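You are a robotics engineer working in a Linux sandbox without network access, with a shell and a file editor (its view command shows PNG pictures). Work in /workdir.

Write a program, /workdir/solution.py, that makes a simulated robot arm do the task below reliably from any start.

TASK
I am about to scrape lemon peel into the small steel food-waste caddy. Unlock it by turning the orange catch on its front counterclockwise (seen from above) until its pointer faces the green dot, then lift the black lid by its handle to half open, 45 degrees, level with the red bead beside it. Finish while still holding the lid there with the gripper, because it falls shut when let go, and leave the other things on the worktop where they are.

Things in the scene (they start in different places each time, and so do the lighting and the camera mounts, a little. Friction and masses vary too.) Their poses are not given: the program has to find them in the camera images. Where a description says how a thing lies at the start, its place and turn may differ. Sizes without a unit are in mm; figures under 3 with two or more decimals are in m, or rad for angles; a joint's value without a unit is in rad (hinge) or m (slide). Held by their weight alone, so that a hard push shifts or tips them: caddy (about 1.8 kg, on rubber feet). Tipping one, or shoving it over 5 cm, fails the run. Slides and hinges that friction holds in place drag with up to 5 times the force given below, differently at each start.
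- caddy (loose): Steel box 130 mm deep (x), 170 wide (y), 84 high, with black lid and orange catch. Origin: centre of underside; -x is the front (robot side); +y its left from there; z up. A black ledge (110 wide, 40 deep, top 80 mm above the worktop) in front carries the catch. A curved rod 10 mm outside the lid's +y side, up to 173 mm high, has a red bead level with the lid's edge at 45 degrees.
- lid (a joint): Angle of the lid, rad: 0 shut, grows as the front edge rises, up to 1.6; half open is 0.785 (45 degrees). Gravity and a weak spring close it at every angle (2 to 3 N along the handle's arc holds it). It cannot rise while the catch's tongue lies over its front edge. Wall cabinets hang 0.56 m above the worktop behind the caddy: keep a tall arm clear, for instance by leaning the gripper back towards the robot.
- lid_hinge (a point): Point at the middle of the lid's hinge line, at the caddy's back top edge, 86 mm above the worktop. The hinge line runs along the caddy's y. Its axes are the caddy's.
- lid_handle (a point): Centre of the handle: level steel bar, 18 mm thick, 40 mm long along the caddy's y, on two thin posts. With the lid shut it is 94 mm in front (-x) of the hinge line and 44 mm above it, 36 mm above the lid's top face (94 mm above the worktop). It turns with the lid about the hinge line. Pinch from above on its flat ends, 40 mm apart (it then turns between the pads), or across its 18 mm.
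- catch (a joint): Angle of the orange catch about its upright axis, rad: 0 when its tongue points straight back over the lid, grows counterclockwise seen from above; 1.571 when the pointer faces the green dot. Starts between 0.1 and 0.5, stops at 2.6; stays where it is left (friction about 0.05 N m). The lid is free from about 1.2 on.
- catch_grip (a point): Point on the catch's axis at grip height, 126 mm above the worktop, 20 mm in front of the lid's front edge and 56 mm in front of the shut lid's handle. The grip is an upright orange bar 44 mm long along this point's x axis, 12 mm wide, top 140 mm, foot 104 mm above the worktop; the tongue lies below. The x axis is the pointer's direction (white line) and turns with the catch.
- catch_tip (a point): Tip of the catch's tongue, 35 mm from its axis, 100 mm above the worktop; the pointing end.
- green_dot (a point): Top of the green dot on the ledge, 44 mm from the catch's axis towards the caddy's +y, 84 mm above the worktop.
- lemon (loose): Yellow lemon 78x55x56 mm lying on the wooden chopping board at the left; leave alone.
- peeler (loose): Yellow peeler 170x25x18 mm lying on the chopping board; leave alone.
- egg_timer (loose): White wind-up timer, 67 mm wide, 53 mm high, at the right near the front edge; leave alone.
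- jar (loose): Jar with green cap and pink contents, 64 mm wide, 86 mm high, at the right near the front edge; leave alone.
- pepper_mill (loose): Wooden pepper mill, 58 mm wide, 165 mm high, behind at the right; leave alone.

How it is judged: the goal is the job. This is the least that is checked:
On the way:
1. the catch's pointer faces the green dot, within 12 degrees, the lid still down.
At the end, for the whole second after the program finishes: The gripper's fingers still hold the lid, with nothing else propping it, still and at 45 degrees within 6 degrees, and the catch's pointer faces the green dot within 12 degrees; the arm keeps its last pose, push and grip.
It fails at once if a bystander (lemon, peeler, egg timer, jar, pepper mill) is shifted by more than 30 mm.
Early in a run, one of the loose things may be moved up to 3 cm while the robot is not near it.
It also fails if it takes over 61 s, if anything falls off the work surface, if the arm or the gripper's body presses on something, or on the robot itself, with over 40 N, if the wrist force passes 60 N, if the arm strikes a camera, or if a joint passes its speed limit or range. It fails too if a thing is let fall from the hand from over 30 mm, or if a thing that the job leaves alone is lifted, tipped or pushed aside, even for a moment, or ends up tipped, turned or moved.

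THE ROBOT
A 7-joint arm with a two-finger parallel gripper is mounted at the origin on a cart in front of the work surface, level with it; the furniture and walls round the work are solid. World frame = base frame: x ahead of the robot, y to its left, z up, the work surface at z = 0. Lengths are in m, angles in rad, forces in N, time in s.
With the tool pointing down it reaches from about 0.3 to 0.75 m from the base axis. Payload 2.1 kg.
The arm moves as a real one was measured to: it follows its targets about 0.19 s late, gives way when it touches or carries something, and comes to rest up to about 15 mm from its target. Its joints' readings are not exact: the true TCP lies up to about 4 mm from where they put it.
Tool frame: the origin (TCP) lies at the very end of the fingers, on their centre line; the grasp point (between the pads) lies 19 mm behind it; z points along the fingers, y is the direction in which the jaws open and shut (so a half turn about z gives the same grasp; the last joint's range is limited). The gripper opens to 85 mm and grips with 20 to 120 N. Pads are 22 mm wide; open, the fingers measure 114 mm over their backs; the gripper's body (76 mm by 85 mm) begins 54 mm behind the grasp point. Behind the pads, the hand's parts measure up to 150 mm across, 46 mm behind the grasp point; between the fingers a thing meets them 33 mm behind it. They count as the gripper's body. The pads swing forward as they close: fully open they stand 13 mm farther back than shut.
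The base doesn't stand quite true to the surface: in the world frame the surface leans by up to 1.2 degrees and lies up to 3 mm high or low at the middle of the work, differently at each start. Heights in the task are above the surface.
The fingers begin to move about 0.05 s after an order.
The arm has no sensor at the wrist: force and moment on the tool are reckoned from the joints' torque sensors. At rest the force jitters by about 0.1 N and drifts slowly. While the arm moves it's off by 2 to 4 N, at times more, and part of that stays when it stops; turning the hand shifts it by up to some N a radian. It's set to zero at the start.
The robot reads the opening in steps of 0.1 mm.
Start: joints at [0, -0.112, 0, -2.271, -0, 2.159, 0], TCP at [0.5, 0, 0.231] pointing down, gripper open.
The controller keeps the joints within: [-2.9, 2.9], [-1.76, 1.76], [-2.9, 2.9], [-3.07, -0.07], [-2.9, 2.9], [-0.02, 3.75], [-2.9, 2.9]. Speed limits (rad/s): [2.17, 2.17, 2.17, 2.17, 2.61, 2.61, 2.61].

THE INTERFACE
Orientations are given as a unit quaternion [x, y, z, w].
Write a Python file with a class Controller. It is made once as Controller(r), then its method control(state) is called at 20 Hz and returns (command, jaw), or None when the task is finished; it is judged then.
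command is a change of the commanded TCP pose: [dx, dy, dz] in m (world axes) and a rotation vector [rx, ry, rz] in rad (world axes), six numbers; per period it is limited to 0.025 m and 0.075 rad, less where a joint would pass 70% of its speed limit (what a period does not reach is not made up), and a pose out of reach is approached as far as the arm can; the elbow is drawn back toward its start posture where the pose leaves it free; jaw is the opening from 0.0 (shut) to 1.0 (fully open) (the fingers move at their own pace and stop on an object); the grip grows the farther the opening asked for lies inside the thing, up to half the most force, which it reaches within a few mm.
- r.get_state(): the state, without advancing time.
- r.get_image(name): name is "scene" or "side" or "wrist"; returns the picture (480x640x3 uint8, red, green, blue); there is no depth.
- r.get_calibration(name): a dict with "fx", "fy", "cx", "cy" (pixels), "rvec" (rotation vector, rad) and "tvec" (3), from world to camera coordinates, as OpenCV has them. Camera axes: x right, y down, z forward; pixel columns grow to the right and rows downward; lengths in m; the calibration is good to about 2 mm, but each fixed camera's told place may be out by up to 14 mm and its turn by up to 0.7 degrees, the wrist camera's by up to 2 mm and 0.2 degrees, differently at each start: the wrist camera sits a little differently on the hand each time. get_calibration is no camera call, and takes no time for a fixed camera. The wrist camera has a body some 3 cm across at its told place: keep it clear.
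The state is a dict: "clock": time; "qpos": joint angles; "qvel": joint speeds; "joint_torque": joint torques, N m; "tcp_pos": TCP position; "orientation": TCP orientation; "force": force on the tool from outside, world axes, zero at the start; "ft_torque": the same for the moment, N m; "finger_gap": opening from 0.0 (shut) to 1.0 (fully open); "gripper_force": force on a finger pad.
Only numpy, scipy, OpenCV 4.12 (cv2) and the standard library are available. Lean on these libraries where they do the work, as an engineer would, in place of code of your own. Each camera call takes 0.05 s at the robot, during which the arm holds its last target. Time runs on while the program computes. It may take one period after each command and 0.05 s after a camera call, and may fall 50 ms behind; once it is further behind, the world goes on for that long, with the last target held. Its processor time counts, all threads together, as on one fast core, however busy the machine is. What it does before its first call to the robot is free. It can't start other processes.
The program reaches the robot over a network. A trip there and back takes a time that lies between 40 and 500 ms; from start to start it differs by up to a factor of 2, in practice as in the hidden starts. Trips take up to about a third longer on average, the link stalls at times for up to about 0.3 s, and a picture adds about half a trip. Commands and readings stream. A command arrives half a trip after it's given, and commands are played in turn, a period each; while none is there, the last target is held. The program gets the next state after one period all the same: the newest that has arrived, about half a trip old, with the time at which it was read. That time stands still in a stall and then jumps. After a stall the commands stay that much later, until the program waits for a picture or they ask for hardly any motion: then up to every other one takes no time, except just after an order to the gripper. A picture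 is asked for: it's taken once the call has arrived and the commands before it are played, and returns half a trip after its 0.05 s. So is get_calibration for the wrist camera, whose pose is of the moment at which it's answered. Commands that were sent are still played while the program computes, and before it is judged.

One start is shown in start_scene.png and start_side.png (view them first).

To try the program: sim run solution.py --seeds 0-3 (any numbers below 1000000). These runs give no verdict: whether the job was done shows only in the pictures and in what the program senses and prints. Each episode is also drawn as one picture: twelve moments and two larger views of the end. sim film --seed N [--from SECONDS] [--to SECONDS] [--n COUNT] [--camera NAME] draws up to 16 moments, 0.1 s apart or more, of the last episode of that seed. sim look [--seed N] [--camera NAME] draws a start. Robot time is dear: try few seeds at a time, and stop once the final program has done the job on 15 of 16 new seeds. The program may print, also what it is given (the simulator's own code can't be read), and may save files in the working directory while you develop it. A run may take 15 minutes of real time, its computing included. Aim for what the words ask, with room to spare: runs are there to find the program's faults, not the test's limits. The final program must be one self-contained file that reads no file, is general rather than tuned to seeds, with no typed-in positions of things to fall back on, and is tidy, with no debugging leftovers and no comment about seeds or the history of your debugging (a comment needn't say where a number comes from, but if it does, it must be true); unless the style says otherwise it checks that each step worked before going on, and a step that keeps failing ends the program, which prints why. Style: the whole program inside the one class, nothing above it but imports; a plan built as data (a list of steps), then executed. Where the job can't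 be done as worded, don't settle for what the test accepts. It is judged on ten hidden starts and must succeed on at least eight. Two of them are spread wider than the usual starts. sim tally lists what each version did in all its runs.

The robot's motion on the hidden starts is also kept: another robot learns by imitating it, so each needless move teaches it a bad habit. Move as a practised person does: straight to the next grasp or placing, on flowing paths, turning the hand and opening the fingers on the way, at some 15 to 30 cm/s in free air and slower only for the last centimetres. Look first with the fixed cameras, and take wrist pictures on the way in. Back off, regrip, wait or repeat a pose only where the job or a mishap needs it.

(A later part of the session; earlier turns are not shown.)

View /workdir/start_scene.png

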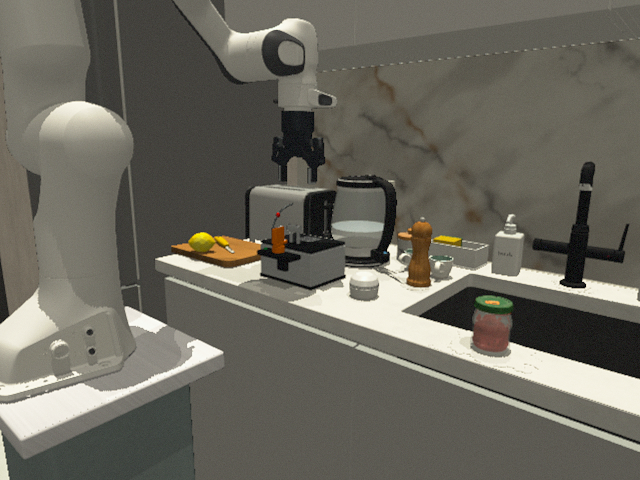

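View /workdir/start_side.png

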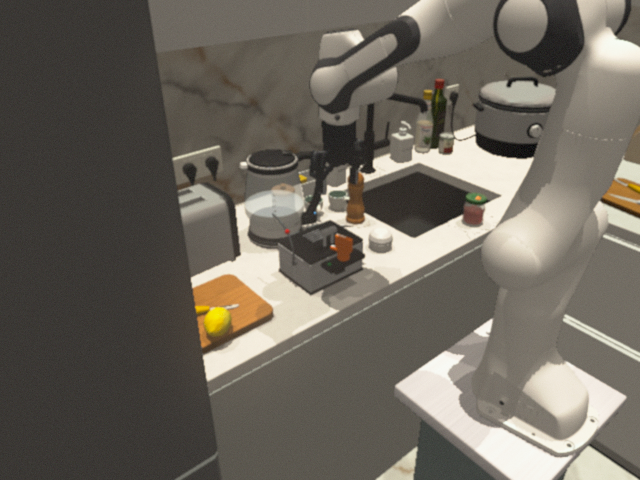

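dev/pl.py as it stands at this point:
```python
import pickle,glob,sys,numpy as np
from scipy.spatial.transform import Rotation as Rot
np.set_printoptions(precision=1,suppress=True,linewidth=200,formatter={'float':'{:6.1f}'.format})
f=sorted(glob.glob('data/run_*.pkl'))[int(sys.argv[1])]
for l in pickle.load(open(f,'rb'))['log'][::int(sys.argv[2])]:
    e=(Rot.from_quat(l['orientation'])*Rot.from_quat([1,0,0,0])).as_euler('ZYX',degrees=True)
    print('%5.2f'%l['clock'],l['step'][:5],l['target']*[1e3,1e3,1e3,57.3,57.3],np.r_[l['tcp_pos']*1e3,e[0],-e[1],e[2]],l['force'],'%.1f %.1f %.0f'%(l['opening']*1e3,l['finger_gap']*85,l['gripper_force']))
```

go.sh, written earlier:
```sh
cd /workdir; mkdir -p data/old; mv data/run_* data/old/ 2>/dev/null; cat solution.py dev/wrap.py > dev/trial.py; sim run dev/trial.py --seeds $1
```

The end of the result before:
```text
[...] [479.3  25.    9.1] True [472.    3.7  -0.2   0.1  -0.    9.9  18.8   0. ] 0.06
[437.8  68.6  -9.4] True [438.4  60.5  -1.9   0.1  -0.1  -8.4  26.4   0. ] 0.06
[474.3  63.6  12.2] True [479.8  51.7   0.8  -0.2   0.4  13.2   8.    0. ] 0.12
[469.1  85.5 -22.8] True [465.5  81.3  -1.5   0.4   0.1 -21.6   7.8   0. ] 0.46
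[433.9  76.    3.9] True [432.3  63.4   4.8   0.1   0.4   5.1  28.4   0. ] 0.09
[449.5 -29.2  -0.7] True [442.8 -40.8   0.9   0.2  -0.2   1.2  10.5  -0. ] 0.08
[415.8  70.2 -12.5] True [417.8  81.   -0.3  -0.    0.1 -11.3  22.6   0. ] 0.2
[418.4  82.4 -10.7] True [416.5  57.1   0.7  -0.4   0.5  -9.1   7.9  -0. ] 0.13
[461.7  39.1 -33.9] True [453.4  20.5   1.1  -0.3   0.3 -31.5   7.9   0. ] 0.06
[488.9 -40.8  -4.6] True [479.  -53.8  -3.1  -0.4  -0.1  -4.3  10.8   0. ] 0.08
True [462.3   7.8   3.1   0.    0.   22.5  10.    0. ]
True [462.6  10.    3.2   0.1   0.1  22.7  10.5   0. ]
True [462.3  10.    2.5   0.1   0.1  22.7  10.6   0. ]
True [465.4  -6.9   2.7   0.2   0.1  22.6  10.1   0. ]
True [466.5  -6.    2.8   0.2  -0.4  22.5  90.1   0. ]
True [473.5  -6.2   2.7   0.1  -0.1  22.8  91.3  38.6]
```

```bash
cd /workdir; bash dev/go.sh 0-3 | grep -v drawn; python3 dev/pl.py 0 2 | tail -32
```

```text
seed 0: ran (14.08 s, 0.44 s of it while the program computed)
  peaks (forces smoothed over 0.04 s; joint_speed as a share of its limit): {'wrist_N': 6.4, 'joint_speed': 0.54}
  printed:
    rough [0.467 0.015 0.    0.    0.    0.378 0.    0.   ]
    look t=0.51 True [462.3   7.8   3.1   0.    0.   22.5  10.    0. ] cpu 0.17
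    look t=1.90 True [462.9  10.    3.6   0.1   0.1  22.8  10.5   0. ] cpu 0.21
    look t=2.18 True [462.2  10.    2.4   0.1   0.1  22.6  10.4   0. ] cpu 0.13
    look t=3.86 True [465.3  -6.9   2.7   0.1   0.1  22.6  10.1   0. ] cpu 0.08
    grip the catch t=5.17 miss [-0.6 -0.2 -0.1 -6.  -0.2] move [  1.5 -15. ] gap 11.3 F 42
    look t=9.19 True [466.4  -6.6   2.9   0.2  -0.3  22.4  90.5   0. ] cpu 0.77
    grip the handle t=10.46 miss [-2.4 -1.8 -2.  -3.8 -4.5] move [ 1.1 -2.8] gap 39.5 F 11
    look t=12.25 True [468.3  -8.6   2.9   0.2  -0.3  22.7  89.3  43.4] cpu 0.05
    Done: catch at 89 degrees, lid held at 43 degrees.
    end t=12.01 lid(kin) 44.8
seed 1: ran (12.47 s, 0.23 s of it while the program computed)
  peaks (forces smoothed over 0.04 s; joint_speed as a share of its limit): {'wrist_N': 6.5, 'joint_speed': 0.6}
  printed:
    rough [0.462 0.042 0.    0.    0.    0.089 0.    0.   ]
    look t=0.39 True [462.6  42.2   0.1  -0.    0.4   6.3  24.5   0. ] cpu 0.25
    look t=1.77 True [464.4  44.3   0.6  -0.1   0.4   6.4  24.3   0. ] cpu 0.08
    look t=2.84 True [488.1  34.8  -0.   -0.2   0.2   6.3  26.7   0. ] cpu 0.05
    grip the catch t=4.15 miss [-0.9  0.7 -0.9 -6.3 -0.6] move [25.1 -6.2] gap 11.5 F 41
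    look t=7.91 True [487.3  32.9   0.6  -0.2   0.6   6.3  89.1   0. ] cpu 0.15
    grip the handle t=9.07 miss [-1.8  1.4 -2.1  4.9 -0.5] move [ 2.7 -0.8] gap 39.5 F 13
    look t=10.75 True [488.8  30.4   0.5  -0.3   0.6   6.6  88.4  43.8] cpu 0.05
    Done: catch at 88 degrees, lid held at 44 degrees.
    end t=10.56 lid(kin) 45.1
seed 2: ran (12.58 s, 0.33 s of it while the program computed)
  peaks (forces smoothed over 0.04 s; joint_speed as a share of its limit): {'wrist_N': 6.51, 'joint_speed': 0.57}
  printed:
    rough [0.479 0.025 0.    0.    0.    0.159 0.    0.   ]
    look t=0.55 True [472.    3.7  -0.2   0.1  -0.    9.9  19.    0. ] cpu 0.13
    look t=1.88 True [472.    5.8  -1.1   0.4   0.   10.3  19.4   0. ] cpu 0.15
    look t=2.18 True [486.6  16.1  -1.5   0.2   0.1  10.   19.7   0. ] cpu 0.12
    grip the catch t=3.50 miss [-0.8 -1.9 -0.9 -7.7 -0.6] move [16.9 12.3] gap 11.5 F 37
    look t=7.78 True [489.   15.   -0.7   0.4  -0.4  10.3  89.6   0. ] cpu 0.06
    grip the handle t=8.88 miss [-1.6 -0.8 -2.  -3.5 -0.6] move [ 3.7 -0.8] gap 39.4 F 22
    look t=10.71 True [490.4  13.   -0.8   0.4  -0.4  10.3  89.2  44.1] cpu 0.13
    Done: catch at 89 degrees, lid held at 44 degrees.
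    end t=10.47 lid(kin) 45.1
seed 3: ran (11.97 s, 0.42 s of it while the program computed)
  peaks (forces smoothed over 0.04 s; joint_speed as a share of its limit): {'wrist_N': 6.33, 'joint_speed': 0.66}
  printed:
    rough [ 0.438  0.069  0.     0.     0.    -0.163  0.     0.   ]
    look t=0.37 True [438.4  60.6  -1.9   0.1  -0.2  -8.4  26.3   0. ] cpu 0.28
    look t=1.77 True [440.8  63.8  -2.    0.1  -0.2  -8.2  26.3   0. ] cpu 0.15
    look t=2.01 True [440.1  63.7  -3.2   0.2  -0.2  -8.3  26.3   0. ] cpu 0.09
    look t=2.42 True [460.9  55.9  -2.6   0.   -0.1  -8.4  25.9   0. ] cpu 0.14
    grip the catch t=3.74 miss [-0.9  0.2 -0.8 -9.3  1.4] move [21.4 -3.3] gap 11.5 F 39
    look t=7.55 True [462.7  54.8  -3.8   0.1  -1.2  -8.6  90.4   0. ] cpu 0.07
    grip the handle t=8.60 miss [-2.5  1.2 -2.1  5.5 -3.9] move [ 3.7 -2.5] gap 39.5 F 12
    look t=10.27 True [463.1  53.3  -3.7   0.1  -1.2  -8.4  89.5  43.2] cpu 0.08
    Done: catch at 89 degrees, lid held at 43 degrees.
    end t=10.08 lid(kin) 44.7
4 run
 7.00 reach [ 546.1   26.1  170.5   10.0   12.6] [ 538.8   21.5  171.1   22.3   10.6    0.3] [  -0.5   -1.8    1.0] 66.0 66.0 0
 7.10 reach [ 546.1   26.1  170.5   10.0   12.6] [ 541.7   23.0  170.8   16.3   11.3    0.3] [  -1.3   -1.0    0.0] 66.0 66.0 0
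 7.20 reach [ 546.1   26.1  170.5   10.0   12.6] [ 543.0   24.7  170.6   12.8   11.6    0.3] [  -2.6    0.6    0.6] 66.0 66.0 0
 7.30 reach [ 546.1   26.1  170.5   10.0   12.6] [ 543.3   25.5  170.5   11.3   11.7    0.5] [  -1.5   -0.5    0.5] 66.0 66.0 0
 7.40 reach [ 546.1   26.1  170.5   10.0   12.6] [ 543.6   25.5  170.6   10.7   11.8    0.6] [  -1.1    0.8    0.3] 66.0 66.0 0
 7.83 grip  [ 546.9   25.8  168.3   10.1   12.8] [ 543.7   25.5  170.6   10.3   11.8    0.7] [  -1.4    0.3   -0.4] 66.0 66.0 0
 7.92 grip  [ 549.0   25.0  159.3   10.2   13.4] [ 543.7   25.5  170.6   10.3   11.8    0.7] [  -1.4    0.1   -0.3] 66.0 66.0 0
 8.03 grip  [ 549.8   24.7  145.3   10.3   13.6] [ 544.0   25.4  170.6   10.3   11.9    0.7] [  -0.8   -0.2    0.3] 66.0 66.0 0
 8.12 grip  [ 549.8   24.7  130.6   10.3   13.6] [ 545.5   25.1  168.8   10.3   12.4    0.6] [  -0.9    0.1    2.5] 66.0 66.0 0
 8.22 grip  [ 549.8   24.7  118.4   10.3   13.6] [ 546.7   24.5  161.8   10.2   12.8    0.4] [  -0.6   -1.3    0.4] 66.0 66.0 0
 8.32 grip  [ 549.8   24.7  113.1   10.3   13.6] [ 546.6   23.8  149.1   10.1   13.0    0.3] [   0.7   -0.7    0.0] 66.0 66.0 0
 8.43 grip  [ 549.8   24.7  112.6   10.3   13.6] [ 545.9   23.1  133.7   10.0   12.9    0.2] [   2.0   -1.0    0.0] 66.0 66.0 0
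 8.53 grip  [ 549.8   24.7  112.6   10.3   13.6] [ 545.5   22.7  120.0   10.0   12.7    0.2] [  -1.2   -1.2   -1.2] 39.0 66.0 0
 8.62 grip  [ 549.8   24.7  112.6   10.3   13.6] [ 545.4   22.6  111.5    9.9   12.5    0.2] [  -0.6   -1.6   -0.2] 39.0 66.0 0
 8.72 grip  [ 549.8   24.7  112.6   10.3   13.6] [ 545.3   22.6  108.7    9.9   12.5    0.2] [  -0.0   -1.1   -0.9] 39.0 54.1 0
 8.82 grip  [ 549.8   24.7  112.6   10.3   13.6] [ 545.5   23.6  108.9   10.0   12.5    0.2] [   0.1   -1.2    2.2] 39.0 40.0 2
 8.93 lift  [ 551.1   24.8  119.1   10.3   13.6] [ 545.7   23.9  109.1   10.1   12.6    0.2] [  -1.0   -1.2    1.9] 39.0 39.4 22
 9.01 lift  [ 554.5   25.4  128.7   10.3   13.6] [ 545.7   23.9  109.1   10.1   12.6    0.2] [  -1.0   -1.1    2.0] 39.0 39.4 22
 9.12 lift  [ 560.3   26.3  140.2   10.3   13.6] [ 545.9   23.9  109.4   10.1   12.6    0.2] [  -0.7   -1.4   -0.7] 39.0 39.4 22
 9.22 lift  [ 565.8   27.3  146.3   10.3   13.6] [ 546.4   23.9  110.2   10.1   12.7    0.2] [  -2.1   -1.9   -3.9] 39.0 39.4 22
 9.32 lift  [ 571.8   28.3  151.8   10.3   13.6] [ 547.5   24.1  112.6   10.1   12.5    0.2] [  -3.3   -2.3   -4.8] 39.0 39.4 22
 9.43 lift  [ 578.2   29.5  156.9   10.3   13.6] [ 551.0   24.6  119.2   10.1   12.3    0.3] [  -3.7   -2.6   -3.3] 39.0 39.4 22
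 9.53 lift  [ 585.0   30.7  161.5   10.3   13.6] [ 556.1   25.2  127.1   10.1   12.4    0.4] [  -3.9   -3.5   -3.9] 39.0 39.4 22
 9.62 lift  [ 592.1   31.9  165.5   10.3   13.6] [ 561.3   26.0  133.7   10.2   12.4    0.5] [  -4.1   -1.1   -2.1] 39.0 39.4 22
 9.62 lift  [ 599.6   33.2  168.9   10.3   13.6] [ 561.3   26.0  133.7   10.2   12.4    0.5] [  -4.1   -1.1   -2.1] 39.0 39.4 22
 9.82 lift  [ 607.2   34.6  171.8   10.3   13.6] [ 573.4   27.7  146.5   10.4   12.8    0.5] [  -1.2   -1.3   -5.9] 39.0 39.4 22
 9.93 lift  [ 613.7   35.8  173.6   10.3   13.6] [ 577.0   28.2  149.6   10.4   12.8    0.5] [  -2.9   -2.8   -7.1] 39.0 39.4 22
10.03 lift  [ 616.6   36.3  174.3   10.3   13.6] [ 580.8   28.8  152.4   10.5   12.7    0.5] [  -3.3   -1.8   -4.3] 39.0 39.4 22
10.12 lift  [ 616.9   36.3  174.4   10.3   13.6] [ 586.2   29.6  156.1   10.5   12.6    0.5] [  -2.6   -3.2   -5.1] 39.0 39.4 22
10.22 lift  [ 616.9   36.3  174.4   10.3   13.6] [ 592.6   30.5  159.9   10.5   12.6    0.5] [  -3.1   -3.1   -3.0] 39.0 39.4 22
10.32 lift  [ 616.9   36.3  174.4   10.3   13.6] [ 598.2   31.4  162.7   10.5   12.7    0.6] [  -3.0   -2.8   -2.8] 39.0 39.4 22
10.42 lift  [ 616.9   36.3  174.4   10.3   13.6] [ 601.4   31.9  164.1   10.5   12.7    0.6] [  -4.1   -2.8   -1.6] 39.0 39.4 22
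```

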